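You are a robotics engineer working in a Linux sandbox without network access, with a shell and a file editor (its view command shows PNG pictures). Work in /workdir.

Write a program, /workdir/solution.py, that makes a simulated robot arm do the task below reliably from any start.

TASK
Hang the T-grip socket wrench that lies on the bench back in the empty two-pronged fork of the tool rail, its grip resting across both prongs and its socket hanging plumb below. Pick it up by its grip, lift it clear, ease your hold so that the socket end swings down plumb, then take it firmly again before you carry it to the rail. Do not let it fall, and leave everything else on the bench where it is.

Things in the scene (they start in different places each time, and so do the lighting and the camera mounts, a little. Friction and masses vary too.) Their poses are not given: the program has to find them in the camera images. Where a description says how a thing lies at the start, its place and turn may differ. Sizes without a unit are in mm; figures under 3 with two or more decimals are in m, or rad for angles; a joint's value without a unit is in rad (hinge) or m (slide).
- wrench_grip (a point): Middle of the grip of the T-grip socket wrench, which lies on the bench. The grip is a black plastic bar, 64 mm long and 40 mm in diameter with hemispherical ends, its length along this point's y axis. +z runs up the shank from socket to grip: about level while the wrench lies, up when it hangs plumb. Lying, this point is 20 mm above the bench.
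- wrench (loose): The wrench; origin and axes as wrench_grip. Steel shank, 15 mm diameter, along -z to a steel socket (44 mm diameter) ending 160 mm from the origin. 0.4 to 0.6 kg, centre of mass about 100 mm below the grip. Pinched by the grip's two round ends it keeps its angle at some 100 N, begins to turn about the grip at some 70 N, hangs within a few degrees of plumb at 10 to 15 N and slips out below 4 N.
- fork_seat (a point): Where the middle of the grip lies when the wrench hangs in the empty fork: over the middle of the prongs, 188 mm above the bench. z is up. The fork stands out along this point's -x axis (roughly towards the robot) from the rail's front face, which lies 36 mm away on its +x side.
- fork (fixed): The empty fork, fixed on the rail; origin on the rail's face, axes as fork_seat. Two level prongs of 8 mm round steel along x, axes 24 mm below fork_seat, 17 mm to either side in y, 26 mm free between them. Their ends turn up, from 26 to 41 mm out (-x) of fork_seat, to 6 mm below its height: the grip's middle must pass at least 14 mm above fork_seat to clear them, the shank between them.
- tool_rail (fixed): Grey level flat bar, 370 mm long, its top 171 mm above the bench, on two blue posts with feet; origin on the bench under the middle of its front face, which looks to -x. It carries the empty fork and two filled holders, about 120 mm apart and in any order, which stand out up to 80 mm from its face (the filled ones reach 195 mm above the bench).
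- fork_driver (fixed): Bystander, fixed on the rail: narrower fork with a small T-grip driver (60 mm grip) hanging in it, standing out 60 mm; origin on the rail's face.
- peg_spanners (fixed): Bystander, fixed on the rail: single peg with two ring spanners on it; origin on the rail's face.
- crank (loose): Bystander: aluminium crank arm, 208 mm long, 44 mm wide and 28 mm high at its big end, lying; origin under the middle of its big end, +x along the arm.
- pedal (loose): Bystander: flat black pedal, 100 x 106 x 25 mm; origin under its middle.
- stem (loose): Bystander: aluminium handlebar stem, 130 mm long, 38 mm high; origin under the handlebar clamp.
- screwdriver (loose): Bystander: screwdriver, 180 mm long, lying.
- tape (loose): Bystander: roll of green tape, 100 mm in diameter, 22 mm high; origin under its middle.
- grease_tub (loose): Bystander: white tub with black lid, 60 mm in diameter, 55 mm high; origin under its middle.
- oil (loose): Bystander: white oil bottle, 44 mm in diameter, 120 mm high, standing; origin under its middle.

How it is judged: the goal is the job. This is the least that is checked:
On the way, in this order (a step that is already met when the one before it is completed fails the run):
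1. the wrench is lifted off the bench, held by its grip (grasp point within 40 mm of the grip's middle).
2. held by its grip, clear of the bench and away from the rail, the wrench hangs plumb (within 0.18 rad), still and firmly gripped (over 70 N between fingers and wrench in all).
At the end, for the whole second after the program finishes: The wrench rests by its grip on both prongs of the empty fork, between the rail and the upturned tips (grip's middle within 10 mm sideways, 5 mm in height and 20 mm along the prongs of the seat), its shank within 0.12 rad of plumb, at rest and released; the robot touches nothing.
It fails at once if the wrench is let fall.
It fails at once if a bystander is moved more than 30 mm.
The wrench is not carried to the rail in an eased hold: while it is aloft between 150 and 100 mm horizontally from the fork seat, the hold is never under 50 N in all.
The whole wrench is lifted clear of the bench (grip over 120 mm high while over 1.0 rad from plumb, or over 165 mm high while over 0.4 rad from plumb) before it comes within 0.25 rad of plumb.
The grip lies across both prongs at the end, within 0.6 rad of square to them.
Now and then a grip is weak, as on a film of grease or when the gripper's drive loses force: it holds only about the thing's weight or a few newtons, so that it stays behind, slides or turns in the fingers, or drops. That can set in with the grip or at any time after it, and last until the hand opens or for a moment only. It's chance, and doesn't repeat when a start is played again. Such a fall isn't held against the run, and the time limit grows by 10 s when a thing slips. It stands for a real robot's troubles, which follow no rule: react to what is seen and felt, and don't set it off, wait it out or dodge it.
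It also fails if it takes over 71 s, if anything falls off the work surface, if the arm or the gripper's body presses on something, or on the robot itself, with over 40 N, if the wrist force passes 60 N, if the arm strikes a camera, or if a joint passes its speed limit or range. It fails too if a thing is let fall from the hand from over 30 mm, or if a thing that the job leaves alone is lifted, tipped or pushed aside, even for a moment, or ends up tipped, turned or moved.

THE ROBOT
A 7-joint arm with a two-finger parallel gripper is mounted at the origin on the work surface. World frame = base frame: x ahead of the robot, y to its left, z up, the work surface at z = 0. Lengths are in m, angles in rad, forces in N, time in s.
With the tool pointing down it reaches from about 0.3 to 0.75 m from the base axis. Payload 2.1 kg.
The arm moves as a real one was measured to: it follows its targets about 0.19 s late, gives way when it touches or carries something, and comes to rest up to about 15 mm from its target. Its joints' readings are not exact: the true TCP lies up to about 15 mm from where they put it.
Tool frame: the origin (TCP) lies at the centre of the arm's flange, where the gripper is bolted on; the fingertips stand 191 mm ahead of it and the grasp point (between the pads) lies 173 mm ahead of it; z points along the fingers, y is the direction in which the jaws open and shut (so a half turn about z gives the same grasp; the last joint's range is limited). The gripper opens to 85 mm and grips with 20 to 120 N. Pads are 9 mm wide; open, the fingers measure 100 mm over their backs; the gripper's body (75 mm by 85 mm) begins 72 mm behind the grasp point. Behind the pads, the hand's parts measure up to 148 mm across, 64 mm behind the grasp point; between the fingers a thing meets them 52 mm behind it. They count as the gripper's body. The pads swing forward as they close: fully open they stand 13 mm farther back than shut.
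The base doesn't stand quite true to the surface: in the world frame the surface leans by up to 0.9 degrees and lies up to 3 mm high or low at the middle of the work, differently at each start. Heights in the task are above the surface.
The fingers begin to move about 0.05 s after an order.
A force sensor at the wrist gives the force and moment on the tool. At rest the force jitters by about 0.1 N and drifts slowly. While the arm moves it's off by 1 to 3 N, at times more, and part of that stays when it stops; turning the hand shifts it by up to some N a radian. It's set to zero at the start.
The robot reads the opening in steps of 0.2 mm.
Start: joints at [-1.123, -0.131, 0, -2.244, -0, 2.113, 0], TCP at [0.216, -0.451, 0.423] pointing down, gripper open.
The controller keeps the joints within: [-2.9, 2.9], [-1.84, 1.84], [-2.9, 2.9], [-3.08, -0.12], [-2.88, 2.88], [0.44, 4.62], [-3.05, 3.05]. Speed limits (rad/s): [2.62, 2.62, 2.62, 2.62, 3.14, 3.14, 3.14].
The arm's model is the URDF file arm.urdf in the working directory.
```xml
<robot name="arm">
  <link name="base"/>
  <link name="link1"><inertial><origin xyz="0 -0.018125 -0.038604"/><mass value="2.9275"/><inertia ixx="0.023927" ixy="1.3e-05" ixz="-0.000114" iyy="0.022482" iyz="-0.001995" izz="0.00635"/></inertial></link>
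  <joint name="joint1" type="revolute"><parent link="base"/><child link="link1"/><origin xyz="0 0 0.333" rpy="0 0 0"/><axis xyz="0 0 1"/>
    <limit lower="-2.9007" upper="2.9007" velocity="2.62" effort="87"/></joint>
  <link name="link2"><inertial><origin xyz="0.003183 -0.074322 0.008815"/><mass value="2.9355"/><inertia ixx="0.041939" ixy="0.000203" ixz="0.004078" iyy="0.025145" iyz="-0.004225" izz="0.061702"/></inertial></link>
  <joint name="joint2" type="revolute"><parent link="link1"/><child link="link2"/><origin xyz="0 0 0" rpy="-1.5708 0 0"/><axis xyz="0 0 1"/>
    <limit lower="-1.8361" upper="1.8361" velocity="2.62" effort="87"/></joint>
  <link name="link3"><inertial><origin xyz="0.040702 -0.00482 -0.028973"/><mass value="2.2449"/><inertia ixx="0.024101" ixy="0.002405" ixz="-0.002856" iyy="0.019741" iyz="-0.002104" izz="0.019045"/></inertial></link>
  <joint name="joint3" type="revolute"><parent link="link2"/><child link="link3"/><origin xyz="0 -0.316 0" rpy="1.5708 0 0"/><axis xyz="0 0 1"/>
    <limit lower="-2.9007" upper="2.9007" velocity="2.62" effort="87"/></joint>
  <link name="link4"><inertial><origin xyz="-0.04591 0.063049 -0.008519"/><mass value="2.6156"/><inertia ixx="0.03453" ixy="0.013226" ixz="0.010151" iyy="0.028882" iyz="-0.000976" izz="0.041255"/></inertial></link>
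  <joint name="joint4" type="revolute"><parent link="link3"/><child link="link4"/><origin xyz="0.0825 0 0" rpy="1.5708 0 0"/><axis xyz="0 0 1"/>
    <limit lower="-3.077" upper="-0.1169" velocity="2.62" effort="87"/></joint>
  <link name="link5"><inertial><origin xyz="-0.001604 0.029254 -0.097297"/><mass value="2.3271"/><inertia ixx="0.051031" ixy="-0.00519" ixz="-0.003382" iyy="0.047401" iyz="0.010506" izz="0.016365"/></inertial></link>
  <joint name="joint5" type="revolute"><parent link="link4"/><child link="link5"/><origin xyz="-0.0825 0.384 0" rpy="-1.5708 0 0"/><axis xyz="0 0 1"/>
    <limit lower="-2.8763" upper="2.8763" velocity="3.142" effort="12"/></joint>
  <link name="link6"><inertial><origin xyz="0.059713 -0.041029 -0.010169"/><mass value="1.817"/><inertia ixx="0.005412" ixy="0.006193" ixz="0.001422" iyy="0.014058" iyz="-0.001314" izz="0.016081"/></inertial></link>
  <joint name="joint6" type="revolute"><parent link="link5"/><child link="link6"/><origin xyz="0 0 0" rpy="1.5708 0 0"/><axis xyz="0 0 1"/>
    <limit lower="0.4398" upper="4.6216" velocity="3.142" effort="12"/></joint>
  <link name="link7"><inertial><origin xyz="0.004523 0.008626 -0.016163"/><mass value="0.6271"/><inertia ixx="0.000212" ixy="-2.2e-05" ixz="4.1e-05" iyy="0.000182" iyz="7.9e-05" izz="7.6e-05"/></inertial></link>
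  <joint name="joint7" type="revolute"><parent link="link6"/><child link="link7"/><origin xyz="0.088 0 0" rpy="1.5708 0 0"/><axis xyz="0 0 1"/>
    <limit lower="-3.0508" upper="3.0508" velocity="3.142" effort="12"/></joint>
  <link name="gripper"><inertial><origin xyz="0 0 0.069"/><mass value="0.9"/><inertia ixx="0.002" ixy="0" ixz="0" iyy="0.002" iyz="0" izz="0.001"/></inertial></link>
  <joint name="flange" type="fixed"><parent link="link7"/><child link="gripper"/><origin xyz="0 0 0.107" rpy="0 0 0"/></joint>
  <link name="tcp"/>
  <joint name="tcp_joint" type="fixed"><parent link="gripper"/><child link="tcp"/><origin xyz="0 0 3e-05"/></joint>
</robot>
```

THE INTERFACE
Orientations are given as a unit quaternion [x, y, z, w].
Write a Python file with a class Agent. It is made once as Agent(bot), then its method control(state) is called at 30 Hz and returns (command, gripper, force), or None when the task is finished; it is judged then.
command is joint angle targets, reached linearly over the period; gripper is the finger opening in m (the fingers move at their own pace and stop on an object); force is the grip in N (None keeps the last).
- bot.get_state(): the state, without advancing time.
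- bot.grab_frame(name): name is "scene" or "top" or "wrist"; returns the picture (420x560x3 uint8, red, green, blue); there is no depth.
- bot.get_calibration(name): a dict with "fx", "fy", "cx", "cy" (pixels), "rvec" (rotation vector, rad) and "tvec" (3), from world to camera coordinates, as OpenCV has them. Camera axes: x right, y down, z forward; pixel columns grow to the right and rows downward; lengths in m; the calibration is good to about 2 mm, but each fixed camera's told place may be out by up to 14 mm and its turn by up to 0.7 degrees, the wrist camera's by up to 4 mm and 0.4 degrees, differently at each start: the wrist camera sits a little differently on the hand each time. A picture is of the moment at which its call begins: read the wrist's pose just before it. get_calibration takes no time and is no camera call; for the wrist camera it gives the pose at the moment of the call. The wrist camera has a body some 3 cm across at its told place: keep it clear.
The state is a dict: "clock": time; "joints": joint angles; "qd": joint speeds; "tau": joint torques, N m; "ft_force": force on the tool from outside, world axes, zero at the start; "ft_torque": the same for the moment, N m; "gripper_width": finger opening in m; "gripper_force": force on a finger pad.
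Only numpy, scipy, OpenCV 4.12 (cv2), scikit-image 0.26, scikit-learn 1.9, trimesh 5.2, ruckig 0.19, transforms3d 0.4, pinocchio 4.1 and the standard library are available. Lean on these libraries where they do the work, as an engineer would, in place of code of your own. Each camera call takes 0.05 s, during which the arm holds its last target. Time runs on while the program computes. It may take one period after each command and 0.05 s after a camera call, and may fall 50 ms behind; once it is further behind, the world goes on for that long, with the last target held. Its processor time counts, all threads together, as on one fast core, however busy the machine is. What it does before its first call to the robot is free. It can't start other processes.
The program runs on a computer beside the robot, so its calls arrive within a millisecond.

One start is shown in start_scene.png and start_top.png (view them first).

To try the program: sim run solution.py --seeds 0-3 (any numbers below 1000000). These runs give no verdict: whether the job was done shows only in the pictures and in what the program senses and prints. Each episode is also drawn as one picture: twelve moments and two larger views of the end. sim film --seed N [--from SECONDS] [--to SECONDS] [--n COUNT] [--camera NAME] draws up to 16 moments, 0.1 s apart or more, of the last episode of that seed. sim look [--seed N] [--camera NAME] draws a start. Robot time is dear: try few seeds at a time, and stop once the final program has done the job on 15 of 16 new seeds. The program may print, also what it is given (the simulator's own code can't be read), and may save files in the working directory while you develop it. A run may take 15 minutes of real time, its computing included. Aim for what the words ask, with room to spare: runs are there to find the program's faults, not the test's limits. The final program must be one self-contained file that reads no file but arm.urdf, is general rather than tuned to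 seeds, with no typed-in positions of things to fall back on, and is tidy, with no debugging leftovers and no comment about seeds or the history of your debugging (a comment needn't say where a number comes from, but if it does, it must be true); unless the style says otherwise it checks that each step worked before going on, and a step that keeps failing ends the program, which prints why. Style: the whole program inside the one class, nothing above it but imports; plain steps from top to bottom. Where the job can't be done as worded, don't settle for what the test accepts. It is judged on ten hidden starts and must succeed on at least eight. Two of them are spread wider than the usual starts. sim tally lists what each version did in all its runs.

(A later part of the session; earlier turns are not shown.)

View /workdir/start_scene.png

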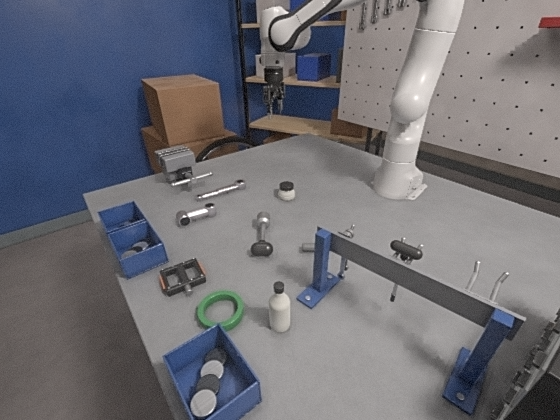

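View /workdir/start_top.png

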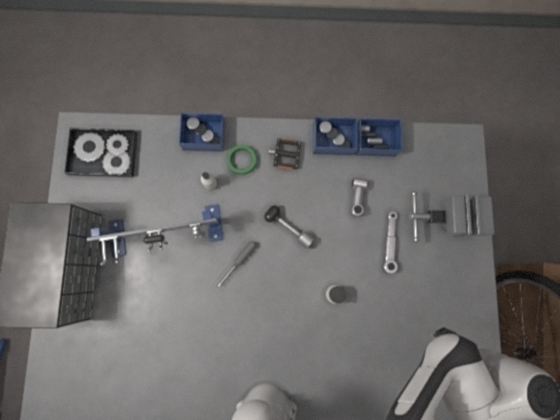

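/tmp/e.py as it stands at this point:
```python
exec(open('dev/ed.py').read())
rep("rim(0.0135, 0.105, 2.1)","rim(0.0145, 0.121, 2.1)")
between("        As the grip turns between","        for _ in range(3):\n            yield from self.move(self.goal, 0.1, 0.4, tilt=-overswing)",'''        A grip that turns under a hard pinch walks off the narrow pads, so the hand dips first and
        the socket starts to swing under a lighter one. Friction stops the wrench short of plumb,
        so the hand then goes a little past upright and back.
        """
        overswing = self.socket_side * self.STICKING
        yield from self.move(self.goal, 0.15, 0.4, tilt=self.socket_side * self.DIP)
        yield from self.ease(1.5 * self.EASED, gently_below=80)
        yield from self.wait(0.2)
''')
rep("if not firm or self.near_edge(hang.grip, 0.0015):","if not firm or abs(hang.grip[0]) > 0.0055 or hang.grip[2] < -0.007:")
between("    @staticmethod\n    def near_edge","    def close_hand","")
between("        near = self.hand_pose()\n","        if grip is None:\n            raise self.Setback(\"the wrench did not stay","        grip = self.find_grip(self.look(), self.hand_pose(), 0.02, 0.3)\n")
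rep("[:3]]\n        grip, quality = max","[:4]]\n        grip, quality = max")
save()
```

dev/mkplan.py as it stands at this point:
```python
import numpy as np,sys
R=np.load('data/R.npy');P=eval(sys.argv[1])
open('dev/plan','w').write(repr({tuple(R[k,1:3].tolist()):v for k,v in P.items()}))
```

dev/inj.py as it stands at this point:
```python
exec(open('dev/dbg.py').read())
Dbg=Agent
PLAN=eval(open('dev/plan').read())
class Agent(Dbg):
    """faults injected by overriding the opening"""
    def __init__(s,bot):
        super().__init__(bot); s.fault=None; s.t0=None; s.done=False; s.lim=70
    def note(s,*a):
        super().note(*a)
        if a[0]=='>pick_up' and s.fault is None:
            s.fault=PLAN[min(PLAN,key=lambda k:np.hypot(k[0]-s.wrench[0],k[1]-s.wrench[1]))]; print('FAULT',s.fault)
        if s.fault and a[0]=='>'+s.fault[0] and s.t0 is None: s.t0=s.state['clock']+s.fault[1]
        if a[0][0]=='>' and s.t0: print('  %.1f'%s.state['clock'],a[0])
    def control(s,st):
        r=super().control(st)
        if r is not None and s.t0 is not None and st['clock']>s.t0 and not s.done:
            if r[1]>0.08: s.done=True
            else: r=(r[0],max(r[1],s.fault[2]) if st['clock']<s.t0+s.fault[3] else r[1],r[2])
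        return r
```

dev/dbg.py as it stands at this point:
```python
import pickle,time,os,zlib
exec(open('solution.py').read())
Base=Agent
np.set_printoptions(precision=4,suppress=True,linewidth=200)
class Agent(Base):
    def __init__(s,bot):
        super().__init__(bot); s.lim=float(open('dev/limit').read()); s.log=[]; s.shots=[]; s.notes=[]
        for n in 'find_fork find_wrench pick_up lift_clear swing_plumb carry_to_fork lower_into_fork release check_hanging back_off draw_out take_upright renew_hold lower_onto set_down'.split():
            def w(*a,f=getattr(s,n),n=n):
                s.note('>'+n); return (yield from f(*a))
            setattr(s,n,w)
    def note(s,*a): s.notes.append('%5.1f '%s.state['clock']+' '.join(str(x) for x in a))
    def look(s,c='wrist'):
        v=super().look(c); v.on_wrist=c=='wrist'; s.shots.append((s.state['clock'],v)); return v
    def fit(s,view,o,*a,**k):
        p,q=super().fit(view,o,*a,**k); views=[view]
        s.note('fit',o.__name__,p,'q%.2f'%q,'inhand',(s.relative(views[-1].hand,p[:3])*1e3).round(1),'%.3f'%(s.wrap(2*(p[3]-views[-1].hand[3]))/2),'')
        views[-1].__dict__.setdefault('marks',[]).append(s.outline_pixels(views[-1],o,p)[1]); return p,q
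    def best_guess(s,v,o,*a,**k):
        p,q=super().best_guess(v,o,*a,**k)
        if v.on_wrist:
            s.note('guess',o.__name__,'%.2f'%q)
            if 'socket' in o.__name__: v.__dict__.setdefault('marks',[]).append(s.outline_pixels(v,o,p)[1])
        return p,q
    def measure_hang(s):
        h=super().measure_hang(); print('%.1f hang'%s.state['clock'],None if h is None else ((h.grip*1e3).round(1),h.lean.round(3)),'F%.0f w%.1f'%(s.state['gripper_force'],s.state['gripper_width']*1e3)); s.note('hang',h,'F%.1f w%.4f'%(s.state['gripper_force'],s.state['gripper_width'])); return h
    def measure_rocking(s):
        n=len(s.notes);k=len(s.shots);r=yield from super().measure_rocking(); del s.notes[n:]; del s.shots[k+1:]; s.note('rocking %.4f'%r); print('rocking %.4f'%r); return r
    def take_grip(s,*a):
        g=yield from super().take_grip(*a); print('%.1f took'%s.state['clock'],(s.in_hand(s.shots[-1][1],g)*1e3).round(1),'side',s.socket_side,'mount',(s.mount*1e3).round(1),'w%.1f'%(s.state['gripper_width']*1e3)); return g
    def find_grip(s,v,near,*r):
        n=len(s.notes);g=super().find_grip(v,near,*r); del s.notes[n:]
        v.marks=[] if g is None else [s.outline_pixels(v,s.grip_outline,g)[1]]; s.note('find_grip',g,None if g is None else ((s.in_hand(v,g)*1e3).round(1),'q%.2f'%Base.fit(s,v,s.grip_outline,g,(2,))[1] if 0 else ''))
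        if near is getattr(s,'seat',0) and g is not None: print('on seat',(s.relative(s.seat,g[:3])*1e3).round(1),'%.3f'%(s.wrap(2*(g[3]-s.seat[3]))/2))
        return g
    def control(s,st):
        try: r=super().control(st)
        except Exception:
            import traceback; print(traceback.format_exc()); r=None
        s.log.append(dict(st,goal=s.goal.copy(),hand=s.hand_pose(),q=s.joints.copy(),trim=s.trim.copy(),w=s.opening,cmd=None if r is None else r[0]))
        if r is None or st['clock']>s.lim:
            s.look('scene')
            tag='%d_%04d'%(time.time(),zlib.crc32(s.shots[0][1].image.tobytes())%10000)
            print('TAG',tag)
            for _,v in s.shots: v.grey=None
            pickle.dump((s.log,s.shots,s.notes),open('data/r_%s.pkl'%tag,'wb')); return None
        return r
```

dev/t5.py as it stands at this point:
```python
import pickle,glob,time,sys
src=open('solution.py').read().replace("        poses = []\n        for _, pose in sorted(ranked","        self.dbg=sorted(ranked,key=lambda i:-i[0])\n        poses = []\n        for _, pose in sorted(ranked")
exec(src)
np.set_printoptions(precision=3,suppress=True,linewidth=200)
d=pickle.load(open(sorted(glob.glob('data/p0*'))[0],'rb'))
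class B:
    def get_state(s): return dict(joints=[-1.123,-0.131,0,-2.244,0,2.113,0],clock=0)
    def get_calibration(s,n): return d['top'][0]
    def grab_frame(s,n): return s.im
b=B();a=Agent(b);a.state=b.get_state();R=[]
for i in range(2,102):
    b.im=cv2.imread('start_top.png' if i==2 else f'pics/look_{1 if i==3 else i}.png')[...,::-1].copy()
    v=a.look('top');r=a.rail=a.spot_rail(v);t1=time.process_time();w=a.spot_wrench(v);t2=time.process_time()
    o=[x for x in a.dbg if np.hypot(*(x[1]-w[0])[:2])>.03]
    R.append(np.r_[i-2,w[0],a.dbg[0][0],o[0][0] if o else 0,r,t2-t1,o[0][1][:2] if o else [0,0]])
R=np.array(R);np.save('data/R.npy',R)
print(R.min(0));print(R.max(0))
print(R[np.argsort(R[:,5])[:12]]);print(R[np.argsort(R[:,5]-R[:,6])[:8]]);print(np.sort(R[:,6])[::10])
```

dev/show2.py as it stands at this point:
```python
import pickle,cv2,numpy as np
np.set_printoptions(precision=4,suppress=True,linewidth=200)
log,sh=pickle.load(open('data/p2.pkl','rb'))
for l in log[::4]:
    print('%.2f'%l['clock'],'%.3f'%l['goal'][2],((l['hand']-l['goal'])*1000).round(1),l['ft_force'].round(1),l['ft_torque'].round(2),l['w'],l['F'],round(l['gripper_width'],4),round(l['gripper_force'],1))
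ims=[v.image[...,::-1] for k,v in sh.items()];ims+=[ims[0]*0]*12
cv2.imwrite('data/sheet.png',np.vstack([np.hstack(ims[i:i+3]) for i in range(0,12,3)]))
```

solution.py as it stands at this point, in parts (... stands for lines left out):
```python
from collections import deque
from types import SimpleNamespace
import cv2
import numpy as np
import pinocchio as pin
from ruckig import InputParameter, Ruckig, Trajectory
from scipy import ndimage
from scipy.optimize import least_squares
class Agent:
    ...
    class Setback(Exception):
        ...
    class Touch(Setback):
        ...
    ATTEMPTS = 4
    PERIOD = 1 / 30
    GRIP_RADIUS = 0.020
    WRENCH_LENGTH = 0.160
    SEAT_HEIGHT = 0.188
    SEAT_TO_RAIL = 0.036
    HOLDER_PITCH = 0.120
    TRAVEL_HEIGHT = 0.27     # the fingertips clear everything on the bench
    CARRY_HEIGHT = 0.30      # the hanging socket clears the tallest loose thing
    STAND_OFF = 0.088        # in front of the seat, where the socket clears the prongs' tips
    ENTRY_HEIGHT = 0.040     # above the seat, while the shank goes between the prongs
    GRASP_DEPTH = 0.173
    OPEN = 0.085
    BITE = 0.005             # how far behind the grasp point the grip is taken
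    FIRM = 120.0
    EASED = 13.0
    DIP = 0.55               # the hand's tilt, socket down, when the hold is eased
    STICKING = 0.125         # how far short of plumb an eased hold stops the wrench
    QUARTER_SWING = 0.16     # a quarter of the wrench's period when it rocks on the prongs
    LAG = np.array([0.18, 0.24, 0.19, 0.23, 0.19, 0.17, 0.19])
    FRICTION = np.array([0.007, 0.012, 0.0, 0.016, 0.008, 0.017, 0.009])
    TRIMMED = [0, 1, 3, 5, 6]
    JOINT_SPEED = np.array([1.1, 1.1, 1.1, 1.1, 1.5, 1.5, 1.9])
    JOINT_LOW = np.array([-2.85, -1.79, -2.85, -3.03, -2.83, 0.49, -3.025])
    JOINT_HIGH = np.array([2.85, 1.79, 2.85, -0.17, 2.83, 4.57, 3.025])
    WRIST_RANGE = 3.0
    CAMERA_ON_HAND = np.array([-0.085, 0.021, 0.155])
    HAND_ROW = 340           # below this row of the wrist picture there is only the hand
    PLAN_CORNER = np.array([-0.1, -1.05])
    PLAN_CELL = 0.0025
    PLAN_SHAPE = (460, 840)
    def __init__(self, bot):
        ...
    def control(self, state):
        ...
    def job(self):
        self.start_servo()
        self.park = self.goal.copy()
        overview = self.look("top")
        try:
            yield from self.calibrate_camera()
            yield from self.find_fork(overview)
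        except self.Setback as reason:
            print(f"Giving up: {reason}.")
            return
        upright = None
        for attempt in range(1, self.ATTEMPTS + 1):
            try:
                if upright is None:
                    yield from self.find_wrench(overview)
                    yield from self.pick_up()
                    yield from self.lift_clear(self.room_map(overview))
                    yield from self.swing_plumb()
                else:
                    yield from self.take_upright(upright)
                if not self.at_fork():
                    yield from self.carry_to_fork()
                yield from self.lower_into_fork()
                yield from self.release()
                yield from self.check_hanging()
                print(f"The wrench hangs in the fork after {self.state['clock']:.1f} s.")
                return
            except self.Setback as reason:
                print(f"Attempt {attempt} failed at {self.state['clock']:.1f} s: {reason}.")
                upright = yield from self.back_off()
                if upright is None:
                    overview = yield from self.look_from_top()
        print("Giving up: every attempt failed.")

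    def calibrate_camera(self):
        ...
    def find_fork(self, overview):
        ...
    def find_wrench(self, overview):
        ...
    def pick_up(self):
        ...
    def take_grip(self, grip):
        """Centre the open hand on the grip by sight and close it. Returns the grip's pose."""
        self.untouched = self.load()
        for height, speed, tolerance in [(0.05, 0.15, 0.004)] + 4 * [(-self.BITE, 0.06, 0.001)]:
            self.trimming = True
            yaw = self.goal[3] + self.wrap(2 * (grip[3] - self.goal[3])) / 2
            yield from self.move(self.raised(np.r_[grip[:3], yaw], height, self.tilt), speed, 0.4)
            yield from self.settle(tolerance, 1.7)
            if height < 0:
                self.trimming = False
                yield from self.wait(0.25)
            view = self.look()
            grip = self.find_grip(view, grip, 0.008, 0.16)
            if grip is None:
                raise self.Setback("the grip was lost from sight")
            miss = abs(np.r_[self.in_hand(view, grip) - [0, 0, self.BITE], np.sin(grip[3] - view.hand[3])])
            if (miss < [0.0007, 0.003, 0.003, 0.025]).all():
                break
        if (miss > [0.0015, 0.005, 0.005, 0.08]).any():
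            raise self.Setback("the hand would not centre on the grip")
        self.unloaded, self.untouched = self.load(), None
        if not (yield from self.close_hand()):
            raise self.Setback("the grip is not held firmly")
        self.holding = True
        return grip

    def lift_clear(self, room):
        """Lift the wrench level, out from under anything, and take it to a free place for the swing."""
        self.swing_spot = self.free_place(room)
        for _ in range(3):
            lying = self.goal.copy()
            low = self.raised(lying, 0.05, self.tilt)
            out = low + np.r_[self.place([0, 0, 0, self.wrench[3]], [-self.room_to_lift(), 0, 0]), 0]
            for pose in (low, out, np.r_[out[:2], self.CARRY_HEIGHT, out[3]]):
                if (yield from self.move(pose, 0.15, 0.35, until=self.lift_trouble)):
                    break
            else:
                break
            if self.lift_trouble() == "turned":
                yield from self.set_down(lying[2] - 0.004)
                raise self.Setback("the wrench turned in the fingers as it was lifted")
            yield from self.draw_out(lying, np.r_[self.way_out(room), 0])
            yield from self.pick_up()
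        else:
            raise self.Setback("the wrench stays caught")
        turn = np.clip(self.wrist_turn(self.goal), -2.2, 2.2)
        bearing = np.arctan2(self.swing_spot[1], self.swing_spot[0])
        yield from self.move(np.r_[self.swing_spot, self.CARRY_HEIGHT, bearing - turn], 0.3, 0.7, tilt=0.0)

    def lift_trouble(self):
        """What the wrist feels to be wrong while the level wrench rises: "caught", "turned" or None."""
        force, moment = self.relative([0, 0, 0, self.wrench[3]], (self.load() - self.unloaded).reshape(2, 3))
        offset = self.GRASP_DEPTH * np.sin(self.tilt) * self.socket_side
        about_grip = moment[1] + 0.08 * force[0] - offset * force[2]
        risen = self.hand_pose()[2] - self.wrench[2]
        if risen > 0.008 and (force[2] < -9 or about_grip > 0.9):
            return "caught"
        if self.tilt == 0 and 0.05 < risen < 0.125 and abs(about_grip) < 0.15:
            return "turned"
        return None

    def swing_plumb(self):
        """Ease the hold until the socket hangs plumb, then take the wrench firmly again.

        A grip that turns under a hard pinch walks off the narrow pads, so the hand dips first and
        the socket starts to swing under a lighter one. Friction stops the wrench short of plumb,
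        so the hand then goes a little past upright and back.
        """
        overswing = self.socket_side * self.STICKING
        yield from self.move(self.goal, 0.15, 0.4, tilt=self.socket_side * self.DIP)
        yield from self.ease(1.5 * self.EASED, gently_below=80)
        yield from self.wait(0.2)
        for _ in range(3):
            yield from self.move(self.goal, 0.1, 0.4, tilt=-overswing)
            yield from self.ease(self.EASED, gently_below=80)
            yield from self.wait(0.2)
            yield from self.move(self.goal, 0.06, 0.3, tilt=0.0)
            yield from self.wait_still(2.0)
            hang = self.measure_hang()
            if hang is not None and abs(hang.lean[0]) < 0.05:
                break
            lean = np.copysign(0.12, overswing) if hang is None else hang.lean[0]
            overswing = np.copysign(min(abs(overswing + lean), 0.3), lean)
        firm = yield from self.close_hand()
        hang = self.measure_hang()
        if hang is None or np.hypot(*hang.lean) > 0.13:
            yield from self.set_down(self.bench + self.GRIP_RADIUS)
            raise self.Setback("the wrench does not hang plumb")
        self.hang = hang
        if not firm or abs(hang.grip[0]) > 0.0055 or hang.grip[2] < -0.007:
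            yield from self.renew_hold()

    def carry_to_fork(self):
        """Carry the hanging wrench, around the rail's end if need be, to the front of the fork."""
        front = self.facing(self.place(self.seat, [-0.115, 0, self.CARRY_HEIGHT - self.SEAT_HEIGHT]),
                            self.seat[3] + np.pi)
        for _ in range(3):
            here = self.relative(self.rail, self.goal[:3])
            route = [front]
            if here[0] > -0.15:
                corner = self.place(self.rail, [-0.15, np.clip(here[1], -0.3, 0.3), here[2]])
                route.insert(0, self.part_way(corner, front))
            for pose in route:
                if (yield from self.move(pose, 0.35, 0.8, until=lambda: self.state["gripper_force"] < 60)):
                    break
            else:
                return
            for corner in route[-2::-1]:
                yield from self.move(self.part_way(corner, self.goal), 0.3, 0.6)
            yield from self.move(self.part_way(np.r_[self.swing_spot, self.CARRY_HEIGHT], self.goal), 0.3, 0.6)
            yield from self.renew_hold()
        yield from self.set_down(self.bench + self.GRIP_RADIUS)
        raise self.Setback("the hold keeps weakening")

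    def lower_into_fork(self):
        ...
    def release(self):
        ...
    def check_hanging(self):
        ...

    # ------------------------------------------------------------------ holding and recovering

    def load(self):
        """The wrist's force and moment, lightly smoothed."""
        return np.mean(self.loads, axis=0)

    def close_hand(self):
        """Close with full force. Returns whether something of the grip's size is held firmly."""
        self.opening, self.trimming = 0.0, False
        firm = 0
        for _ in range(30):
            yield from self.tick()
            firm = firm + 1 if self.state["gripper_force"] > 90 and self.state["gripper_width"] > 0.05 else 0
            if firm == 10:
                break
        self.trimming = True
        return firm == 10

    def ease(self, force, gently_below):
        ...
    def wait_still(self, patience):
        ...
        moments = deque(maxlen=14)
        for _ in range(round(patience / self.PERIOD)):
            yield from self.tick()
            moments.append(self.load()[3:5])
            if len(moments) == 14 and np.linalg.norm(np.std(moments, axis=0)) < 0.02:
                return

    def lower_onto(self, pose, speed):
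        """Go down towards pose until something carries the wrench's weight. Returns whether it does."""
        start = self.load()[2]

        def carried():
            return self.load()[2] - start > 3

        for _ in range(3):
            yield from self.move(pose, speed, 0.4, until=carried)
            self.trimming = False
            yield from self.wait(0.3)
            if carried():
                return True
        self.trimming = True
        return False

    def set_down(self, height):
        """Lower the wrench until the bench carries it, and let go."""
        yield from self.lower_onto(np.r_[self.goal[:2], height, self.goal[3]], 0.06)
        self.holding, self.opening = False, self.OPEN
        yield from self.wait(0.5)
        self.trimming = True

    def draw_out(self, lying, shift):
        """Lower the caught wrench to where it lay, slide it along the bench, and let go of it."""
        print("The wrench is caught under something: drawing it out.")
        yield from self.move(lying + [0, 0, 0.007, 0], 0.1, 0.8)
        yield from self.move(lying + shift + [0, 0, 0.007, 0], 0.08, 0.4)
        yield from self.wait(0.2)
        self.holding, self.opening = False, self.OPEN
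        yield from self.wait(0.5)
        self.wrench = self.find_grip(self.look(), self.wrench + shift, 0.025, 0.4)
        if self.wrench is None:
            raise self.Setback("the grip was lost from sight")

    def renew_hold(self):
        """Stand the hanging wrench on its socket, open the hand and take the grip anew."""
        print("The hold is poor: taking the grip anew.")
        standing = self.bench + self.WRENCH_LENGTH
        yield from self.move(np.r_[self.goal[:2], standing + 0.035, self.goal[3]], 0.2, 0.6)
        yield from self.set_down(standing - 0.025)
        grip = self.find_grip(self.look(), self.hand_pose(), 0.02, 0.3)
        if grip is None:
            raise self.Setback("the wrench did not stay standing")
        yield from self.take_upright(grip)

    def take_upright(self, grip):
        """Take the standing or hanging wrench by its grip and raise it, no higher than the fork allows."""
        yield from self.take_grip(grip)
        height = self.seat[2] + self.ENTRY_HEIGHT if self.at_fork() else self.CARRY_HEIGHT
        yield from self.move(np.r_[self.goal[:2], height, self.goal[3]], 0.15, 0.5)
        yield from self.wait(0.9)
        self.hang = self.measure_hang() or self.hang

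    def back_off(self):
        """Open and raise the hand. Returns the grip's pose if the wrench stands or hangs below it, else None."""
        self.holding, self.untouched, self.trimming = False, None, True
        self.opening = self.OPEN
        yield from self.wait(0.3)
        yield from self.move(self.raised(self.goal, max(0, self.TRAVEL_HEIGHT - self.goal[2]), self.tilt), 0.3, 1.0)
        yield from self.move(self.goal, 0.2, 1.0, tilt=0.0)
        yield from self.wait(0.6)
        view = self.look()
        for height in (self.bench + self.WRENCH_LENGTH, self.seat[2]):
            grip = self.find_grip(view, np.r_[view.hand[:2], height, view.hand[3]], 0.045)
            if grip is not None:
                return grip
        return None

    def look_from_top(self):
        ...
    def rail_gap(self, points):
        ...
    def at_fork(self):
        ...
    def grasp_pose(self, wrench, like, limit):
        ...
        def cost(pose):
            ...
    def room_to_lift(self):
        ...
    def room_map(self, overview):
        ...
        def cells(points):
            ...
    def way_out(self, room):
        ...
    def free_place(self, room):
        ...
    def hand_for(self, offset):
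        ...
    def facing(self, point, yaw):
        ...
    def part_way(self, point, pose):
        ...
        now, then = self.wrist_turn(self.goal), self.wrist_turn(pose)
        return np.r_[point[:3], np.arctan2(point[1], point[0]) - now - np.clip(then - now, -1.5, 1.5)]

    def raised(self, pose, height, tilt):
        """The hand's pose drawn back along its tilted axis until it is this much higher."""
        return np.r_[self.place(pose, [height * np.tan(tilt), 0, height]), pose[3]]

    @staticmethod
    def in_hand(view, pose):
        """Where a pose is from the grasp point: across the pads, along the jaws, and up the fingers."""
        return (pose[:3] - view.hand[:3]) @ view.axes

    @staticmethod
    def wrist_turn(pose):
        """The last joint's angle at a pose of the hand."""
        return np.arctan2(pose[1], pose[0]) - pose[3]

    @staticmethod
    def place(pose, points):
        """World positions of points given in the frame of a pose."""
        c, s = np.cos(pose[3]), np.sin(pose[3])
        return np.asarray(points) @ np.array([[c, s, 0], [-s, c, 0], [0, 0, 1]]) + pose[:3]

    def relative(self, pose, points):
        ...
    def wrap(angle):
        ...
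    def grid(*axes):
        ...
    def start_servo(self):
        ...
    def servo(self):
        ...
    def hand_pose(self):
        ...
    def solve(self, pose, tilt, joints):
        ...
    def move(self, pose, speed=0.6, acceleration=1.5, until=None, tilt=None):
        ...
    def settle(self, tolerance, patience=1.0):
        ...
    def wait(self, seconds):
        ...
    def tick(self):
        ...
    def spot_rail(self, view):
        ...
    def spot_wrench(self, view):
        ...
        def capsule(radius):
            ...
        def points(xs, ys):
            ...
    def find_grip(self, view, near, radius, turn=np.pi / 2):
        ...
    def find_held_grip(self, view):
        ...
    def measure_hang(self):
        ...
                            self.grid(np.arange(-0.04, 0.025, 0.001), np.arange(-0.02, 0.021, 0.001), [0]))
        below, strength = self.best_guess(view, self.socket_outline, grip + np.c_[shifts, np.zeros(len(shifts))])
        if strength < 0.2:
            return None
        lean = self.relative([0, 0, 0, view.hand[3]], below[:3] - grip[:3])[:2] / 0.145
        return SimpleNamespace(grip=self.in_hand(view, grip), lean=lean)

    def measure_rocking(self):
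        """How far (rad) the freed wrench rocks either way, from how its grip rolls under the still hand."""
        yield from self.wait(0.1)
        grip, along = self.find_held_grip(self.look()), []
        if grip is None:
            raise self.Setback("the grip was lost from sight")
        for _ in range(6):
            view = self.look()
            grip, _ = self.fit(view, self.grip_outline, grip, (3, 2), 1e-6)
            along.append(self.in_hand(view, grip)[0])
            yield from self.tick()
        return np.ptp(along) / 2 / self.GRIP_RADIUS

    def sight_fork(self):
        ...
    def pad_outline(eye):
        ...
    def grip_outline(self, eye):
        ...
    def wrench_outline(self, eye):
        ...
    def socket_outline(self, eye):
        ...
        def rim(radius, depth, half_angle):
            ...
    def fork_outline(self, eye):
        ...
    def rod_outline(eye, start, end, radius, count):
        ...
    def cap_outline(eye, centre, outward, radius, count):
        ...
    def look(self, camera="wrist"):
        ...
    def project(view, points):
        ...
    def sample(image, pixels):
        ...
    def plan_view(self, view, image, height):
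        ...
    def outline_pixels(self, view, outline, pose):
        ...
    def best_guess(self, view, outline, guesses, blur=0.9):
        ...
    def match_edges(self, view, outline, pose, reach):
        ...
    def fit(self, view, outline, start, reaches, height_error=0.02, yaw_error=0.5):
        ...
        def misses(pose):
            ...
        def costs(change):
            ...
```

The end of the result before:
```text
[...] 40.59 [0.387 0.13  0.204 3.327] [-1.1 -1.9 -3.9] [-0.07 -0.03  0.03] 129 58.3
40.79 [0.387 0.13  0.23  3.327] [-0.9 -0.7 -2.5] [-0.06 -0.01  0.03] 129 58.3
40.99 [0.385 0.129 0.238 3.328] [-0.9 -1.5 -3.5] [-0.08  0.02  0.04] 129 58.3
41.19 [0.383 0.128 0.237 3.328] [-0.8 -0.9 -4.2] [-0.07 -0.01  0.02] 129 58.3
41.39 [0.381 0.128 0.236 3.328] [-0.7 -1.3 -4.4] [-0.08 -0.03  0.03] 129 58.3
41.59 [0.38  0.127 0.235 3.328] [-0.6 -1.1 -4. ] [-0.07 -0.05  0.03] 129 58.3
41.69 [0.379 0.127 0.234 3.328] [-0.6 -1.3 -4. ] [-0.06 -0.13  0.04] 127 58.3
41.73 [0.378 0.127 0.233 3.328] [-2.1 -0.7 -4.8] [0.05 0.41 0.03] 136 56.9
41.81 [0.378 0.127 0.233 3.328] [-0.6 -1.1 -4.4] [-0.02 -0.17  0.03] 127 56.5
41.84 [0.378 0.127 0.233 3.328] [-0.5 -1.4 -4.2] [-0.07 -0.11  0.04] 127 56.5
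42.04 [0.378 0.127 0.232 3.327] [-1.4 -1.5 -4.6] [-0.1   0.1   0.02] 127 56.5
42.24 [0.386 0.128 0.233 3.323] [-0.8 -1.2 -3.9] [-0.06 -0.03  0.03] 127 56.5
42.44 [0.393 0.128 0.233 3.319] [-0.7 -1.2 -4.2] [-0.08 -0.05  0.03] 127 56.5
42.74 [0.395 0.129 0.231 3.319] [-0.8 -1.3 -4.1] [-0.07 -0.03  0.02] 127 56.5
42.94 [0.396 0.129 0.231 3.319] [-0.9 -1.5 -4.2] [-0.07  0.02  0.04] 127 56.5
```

```bash
cd /workdir && cat > /tmp/e.py <<'E'
exec(open('dev/ed.py').read())
rep("""                    yield from self.pick_up()
                    yield from self.lift_clear(self.room_map(overview))
""","""                    room = self.room_map(overview)
                    for _ in range(3):
                        yield from self.pick_up()
                        if (yield from self.lift_clear(room)):
                            break
                    else:
                        raise self.Setback("the wrench cannot be lifted in a good hold")
""")
between("    def lift_clear(self","    def lift_trouble",'''    def lift_clear(self, room):
        """Lift the wrench level and take it to a free place for the swing.

        Returns whether that worked; if not, the wrench lies on the bench again under the open hand.
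        """
        self.swing_spot, lying = self.free_place(room), self.goal.copy()
        low = self.raised(lying, 0.05, self.tilt)
        out = low + np.r_[self.place([0, 0, 0, self.wrench[3]], [-self.room_to_lift(), 0, 0]), 0]
        for pose in (low, out, np.r_[out[:2], self.CARRY_HEIGHT, out[3]]):
            if (yield from self.move(pose, 0.15, 0.35, until=self.lift_trouble)):
                trouble = self.lift_trouble()
                print(f"The wrench is {trouble}: putting it down.")
                yield from self.move(lying + [0, 0, 0.007, 0], 0.1, 0.8)
                if trouble == "caught":
                    yield from self.move(self.goal + np.r_[self.way_out(room), 0], 0.08, 0.4)
                yield from self.let_lie()
                return False
        yaw = np.arctan2(self.swing_spot[1], self.swing_spot[0]) - np.clip(self.wrist_turn(self.goal), -2.2, 2.2)
        yield from self.move(np.r_[self.swing_spot, self.CARRY_HEIGHT, yaw], 0.3, 0.7, tilt=0.0)
        yield from self.wait(0.2)
        view = self.look()
        grip = self.find_held_grip(view)
        if grip is not None and self.well_held(self.in_hand(view, grip), 0.002):
            return True
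        print("The grip is off the middle of the pads: putting the wrench down.")
        yield from self.move(np.r_[self.place(self.goal, [-0.06 * self.socket_side, 0, -0.11]), yaw], 0.25, 0.7)
        yield from self.lower_to(self.bench + self.GRIP_RADIUS - 0.015)
        yield from self.let_lie()
        return False

''')
between("    def lower_onto(self","    def take_upright",'''    def lower_onto(self, pose, speed):
        """Go down towards pose until something carries the wrench's weight. Returns whether it does."""
        start = self.load()[2]

        def carried():
            return self.load()[2] - start > 3

        for _ in range(3):
            stopped = yield from self.move(pose, speed, 0.4, until=carried)
            self.trimming = False
            yield from self.wait(0.3)
            if carried() or not stopped:
                break
        self.trimming = not carried()
        return carried()

    def lower_to(self, height):
        """Go straight down, the last part slowly, until the bench carries the wrench."""
        for above, speed in ((0.06, 0.15), (0, 0.05)):
            if (yield from self.lower_onto(np.r_[self.goal[:2], height + above, self.goal[3]], speed)):
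                return

    def open_hand(self):
        self.holding, self.opening = False, self.OPEN
        yield from self.wait(0.5)
        self.trimming = True

    def let_lie(self):
        """Let go of the wrench on the bench, and see how it lies."""
        yield from self.wait(0.2)
        yield from self.open_hand()
        view = self.look()
        heading = view.hand[3] + np.pi * (self.socket_side < 0)
        self.wrench = self.find_grip(view, np.r_[view.hand[:2], self.bench + self.GRIP_RADIUS, heading], 0.025, 0.4)
        if self.wrench is None:
            raise self.Setback("the grip was lost from sight")

    def renew_hold(self):
        """Stand the hanging wrench on its socket, open the hand and take the grip anew."""
        print("The hold is poor: taking the grip anew.")
        yield from self.lower_to(self.bench + self.WRENCH_LENGTH - 0.025)
        yield from self.open_hand()
        grip = self.find_grip(self.look(), self.hand_pose(), 0.02, 0.3)
        if grip is None:
            raise self.Setback("the wrench did not stay standing")
        yield from self.take_upright(grip)

''')
s=s.replace("yield from self.set_down(self.bench + self.GRIP_RADIUS)\n        raise self.Setback(\"the hold keeps","yield from self.lower_to(self.bench + self.WRENCH_LENGTH - 0.025)\n        raise self.Setback(\"the hold keeps")
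s=s.replace("yield from self.set_down(self.bench + self.GRIP_RADIUS)\n        raise self.Setback(\"the wrench would not","yield from self.lower_to(self.bench + self.WRENCH_LENGTH - 0.025)\n        raise self.Setback(\"the wrench would not")
rep("yield from self.set_down(self.bench + self.GRIP_RADIUS)","yield from self.lower_to(self.bench + self.GRIP_RADIUS)")
rep("""        self.holding, self.untouched, self.trimming = False, None, True
        self.opening = self.OPEN
        yield from self.wait(0.3)
""","""        self.untouched = None
        yield from self.open_hand()
""")
rep("if not firm or abs(hang.grip[0]) > 0.0055 or hang.grip[2] < -0.007:","if not (firm and self.well_held(hang.grip, 0.0055)):")
rep("    def close_hand(self):",'''    @staticmethod
    def well_held(grip, across):
        """Whether a grip at this place in the hand is near the pads' middle line and back from their tips."""
        return abs(grip[0]) < across and grip[2] > -0.006

    def close_hand(self):''')
rep("""        for height, speed, tolerance in [(0.05, 0.15, 0.004)] + 4 * [(-self.BITE, 0.06, 0.001)]:
""","""        approach = [(0.05, 0.15, 0.004)] if self.goal[2] - grip[2] > 0.03 else []
        for height, speed, tolerance in approach + 4 * [(-self.BITE, 0.06, 0.001)]:
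""")
rep("grip = self.find_grip(view, grip, 0.008, 0.16)","grip = self.find_grip(view, grip, 0.008 if height < 0 else 0.02, 0.16)")
save()
E
python /tmp/e.py; grep -n "set_down\|draw_out" solution.py
sed -i 's/back_off draw_out take_upright/back_off let_lie take_upright/; s/lower_onto set_down/lower_onto lower_to/' dev/dbg.py
python - <<'E'
s=open('/workdir/dev/dbg.py').read()
s=s.replace("    def measure_rocking","    def well_held(s,g,a):\n        if a<.003: print('%.1f in air'%s.state['clock'],(g*1e3).round(1))\n        return super().well_held(g,a)\n    def measure_rocking",1)
open('/workdir/dev/dbg.py','w').write(s)
s=open('/workdir/dev/inj.py').read()
s+='''    def take_grip(s,g):
        if s.fault[0]=='offset' and not s.done:
            s.done=True; s.in_hand=lambda v,p: Base.in_hand(v,p)-[s.fault[1]*s.socket_side,0,0]
            s.find_grip=lambda *a: (lambda r: r)(Dbg.find_grip(s,*a))
            s.raised=lambda p,h,t: Base.raised(s,np.r_[s.place(p,[-s.fault[1]*s.socket_side,0,0]),p[3]],h,t)
            if s.fault[2]: s.well_held=lambda g,a: Dbg.well_held(s,g,a) or a<.003
            try: return (yield from super().take_grip(g))
            finally: del s.in_hand,s.raised
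        return (yield from super().take_grip(g))
'''
open('/workdir/dev/inj.py','w').write(s)
E
python dev/mkplan.py "{44:('offset',0.004,0),31:('offset',-0.002,1),26:('offset',0.002,1),95:('none',)}"; sim run dev/inj.py --seeds 44,31,26,95
```

```text
seed 44: ran (51.67 s, 0.82 s of it while the program computed)
  peaks (forces smoothed over 0.04 s; joint_speed as a share of its limit): {'wrist_N': 9.19, 'joint_speed': 0.55}
  printed:
    FAULT ('offset', 0.004, 0)
    13.0 took [0.1 0.3 5.5] side -1.0 mount [-3.1  4.3  0.5] w57.9
    17.1 in air [-4.   0.2  3.2]
    The grip is off the middle of the pads: putting the wrench down.
    25.5 took [0.  0.2 5.9] side -1.0 mount [-3.1  4.3  0.5] w58.3
    29.7 in air [ 0.5 -0.   3.6]
    36.6 hang (array([1.6, 0.2, 4.3]), array([-0.041, -0.021])) F12 w62.8
    37.0 hang (array([ 1.9, -0. ,  2.3]), array([-0.062, -0.014])) F129 w57.9
    41.0 hang (array([1.8, 0.1, 2.8]), array([-0.062, -0.007])) F129 w57.9
    rocking 0.0075
    on seat [-0.7  0.7 -5.7] -0.041
    The wrench hangs in the fork after 50.2 s.
    TAG 1799222988_8507
seed 31: stopped at 60.02 s: the arm or the gripper's body pressed on something with over 40 N (gripper body/arm wrist3 on drawers_c0) (60.02 s, 1.08 s of it while the program computed)
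  peaks (forces smoothed over 0.04 s; joint_speed as a share of its limit): {'wrist_N': 29.02, 'joint_speed': 0.56}
  printed:
    FAULT ('offset', -0.002, 1)
    13.9 took [ 0.  -0.2  4.6] side -1.0 mount [-0.5 -1.3  2.9] w57.7
    20.5 in air [ 2.4 -0.2  2.7]
    Attempt 1 failed at 25.4 s: the wrench slipped out of the fingers.
    The hand met something beside the grip: leaning away.
    The hand met something beside the grip: leaning away.
    The hand met something beside the grip: leaning away.
    Attempt 2 failed at 58.0 s: there is no room for the hand around the grip.
seed 26: ran (51.38 s, 0.95 s of it while the program computed)
  peaks (forces smoothed over 0.04 s; joint_speed as a share of its limit): {'wrist_N': 13.29, 'joint_speed': 0.6}
  printed:
    FAULT ('offset', 0.002, 1)
    14.4 took [-0.1 -0.5  5.9] side 1.0 mount [-5.7  2.5  1.1] w58.3
    20.0 in air [2.  0.  3.8]
    26.6 hang (array([ 5. , -0. ,  0.9]), array([ 0.   , -0.028])) F12 w62.2
    27.0 hang (array([ 5.6,  0. , -1.6]), array([ 0.007, -0.028])) F128 w56.5
    The hold is poor: taking the grip anew.
    35.2 took [-0.   0.1  5. ] side 1.0 mount [-5.7  2.5  1.1] w58.1
    37.5 hang (array([0.7, 0. , 2.3]), array([ 0.007, -0.014])) F129 w58.1
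    41.2 hang (array([ 0.6, -0.1,  2.4]), array([ 0.014, -0.034])) F129 w58.1
    rocking 0.0050
    on seat [-1.4 -0.2 -3.9] -0.072
    The wrench hangs in the fork after 50.0 s.
    TAG 1799222986_0056
seed 95: ran (52.48 s, 1.63 s of it while the program computed)
  peaks (forces smoothed over 0.04 s; joint_speed as a share of its limit): {'wrist_N': 11.55, 'joint_speed': 0.51}
  printed:
    FAULT ('none',)
    The hand met something beside the grip: leaning away.
    The hand met something beside the grip: leaning away.
    25.7 took [0.4 0.7 5.4] side 1.0 mount [-3.4  5.   3.2] w58.5
    30.8 in air [-1.1 -0.   6.3]
    37.5 hang (array([-2.4, -0. ,  5.2]), array([ 0.028, -0.028])) F13 w62.8
    38.0 hang (array([-2.4,  0.1,  3.7]), array([ 0.028, -0.034])) F129 w58.1
    42.0 hang (array([-2.2, -0.1,  3.1]), array([ 0.014, -0.028])) F129 w58.1
    rocking 0.0098
    on seat [-1.5  0.1 -0.6] -0.024
    The wrench hangs in the fork after 50.9 s.
    TAG 1799222975_1245
seed 26 drawn, picture: /workdir/pics/film_37_26.png
seed 31 drawn, picture: /workdir/pics/film_37_31.png
seed 44 drawn, picture: /workdir/pics/film_37_44.png
seed 95 drawn, picture: /workdir/pics/film_37_95.png
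4 run
```

View /workdir/pics/film_37_31.png

```bash
cd /workdir && cat > dev/spots.py <<'E'
exec(open('dev/t5.py').read().split("for i in range")[0])
R=np.load('data/R.npy');ims=[];S=[]
for i in range(2,102):
    b.im=cv2.imread('start_top.png' if i==2 else f'pics/look_{1 if i==3 else i}.png')[...,::-1].copy()
    v=a.look('top');a.wrench=R[i-2,1:5];a.rail=R[i-2,7:11];a.seat=np.r_[a.place(a.rail,[-.036,0,.188]),a.rail[3]];room=a.room_map(v);p=a.free_place(room);S.append(np.r_[p,room(np.r_[p,0][None])[0],a.rail_gap(np.r_[p,0])])
    im=b.im[...,::-1].copy();cv2.circle(im,tuple(a.project(v,np.r_[p,0]).astype(int).tolist()),8,(0,0,255),2);cv2.putText(im,str(i-2),(30,140),0,.6,(0,255,255));ims.append(im[115:345,20:500])
S=np.array(S);print(np.percentile(S,[0,10,50,90,100],axis=0))
cv2.imwrite('data/sheet.png',np.vstack([np.hstack(ims[i:i+4]) for i in range(24,56,4)]))
E
python dev/spots.py
```

View /workdir/data/sheet.png

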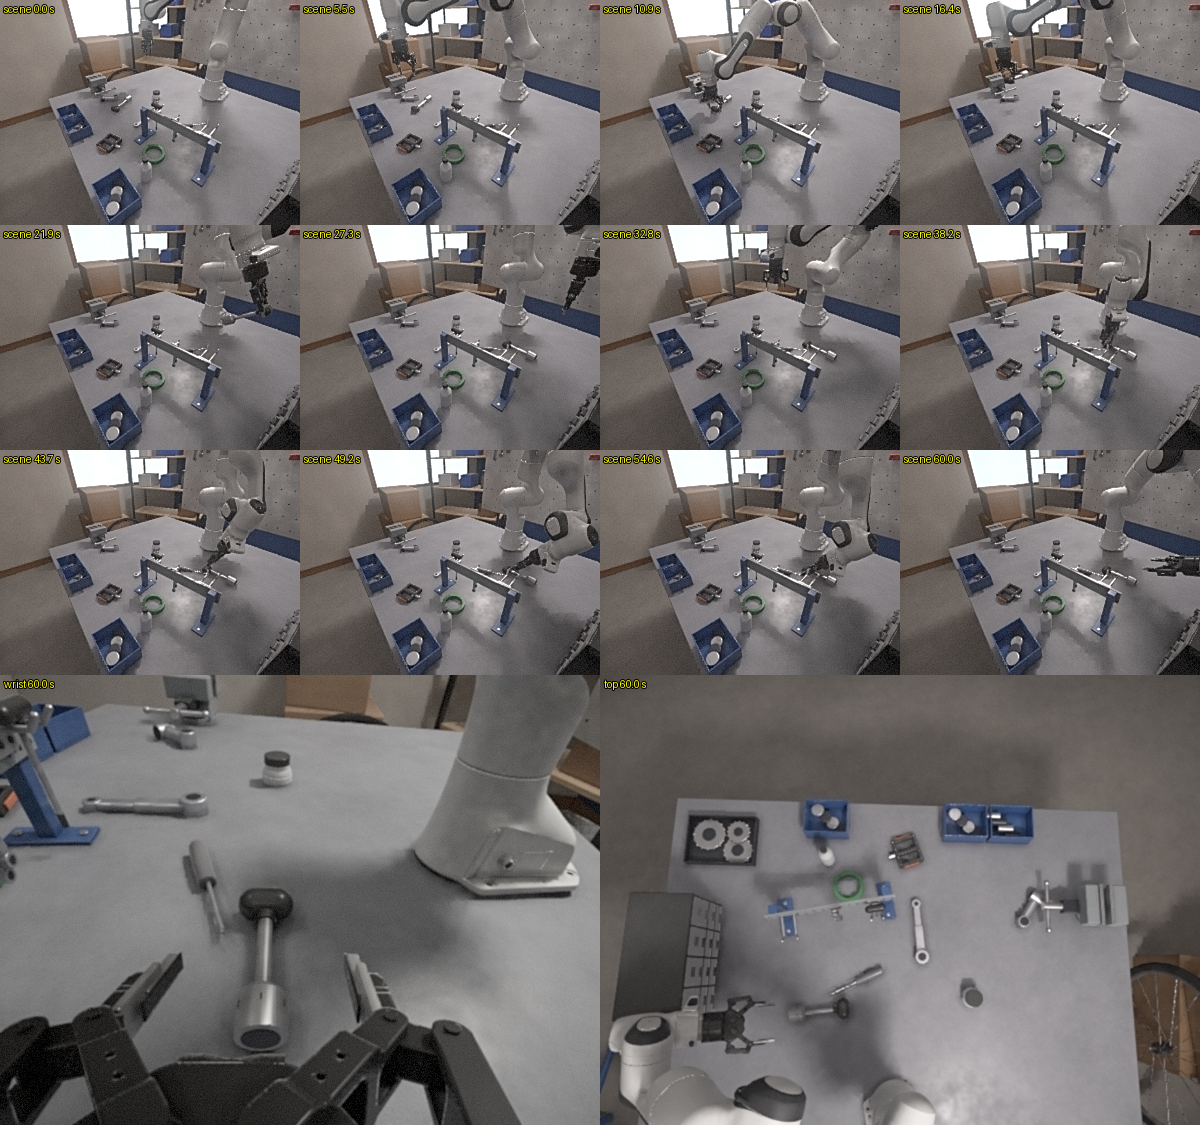

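```text
[[ 0.26  -0.42   0.096  0.19 ]
 [ 0.26  -0.4    0.125  0.198]
 [ 0.38  -0.19   0.155  0.244]
 [ 0.52   0.36   0.18   0.464]
 [ 0.54   0.44   0.196  0.566]]
```

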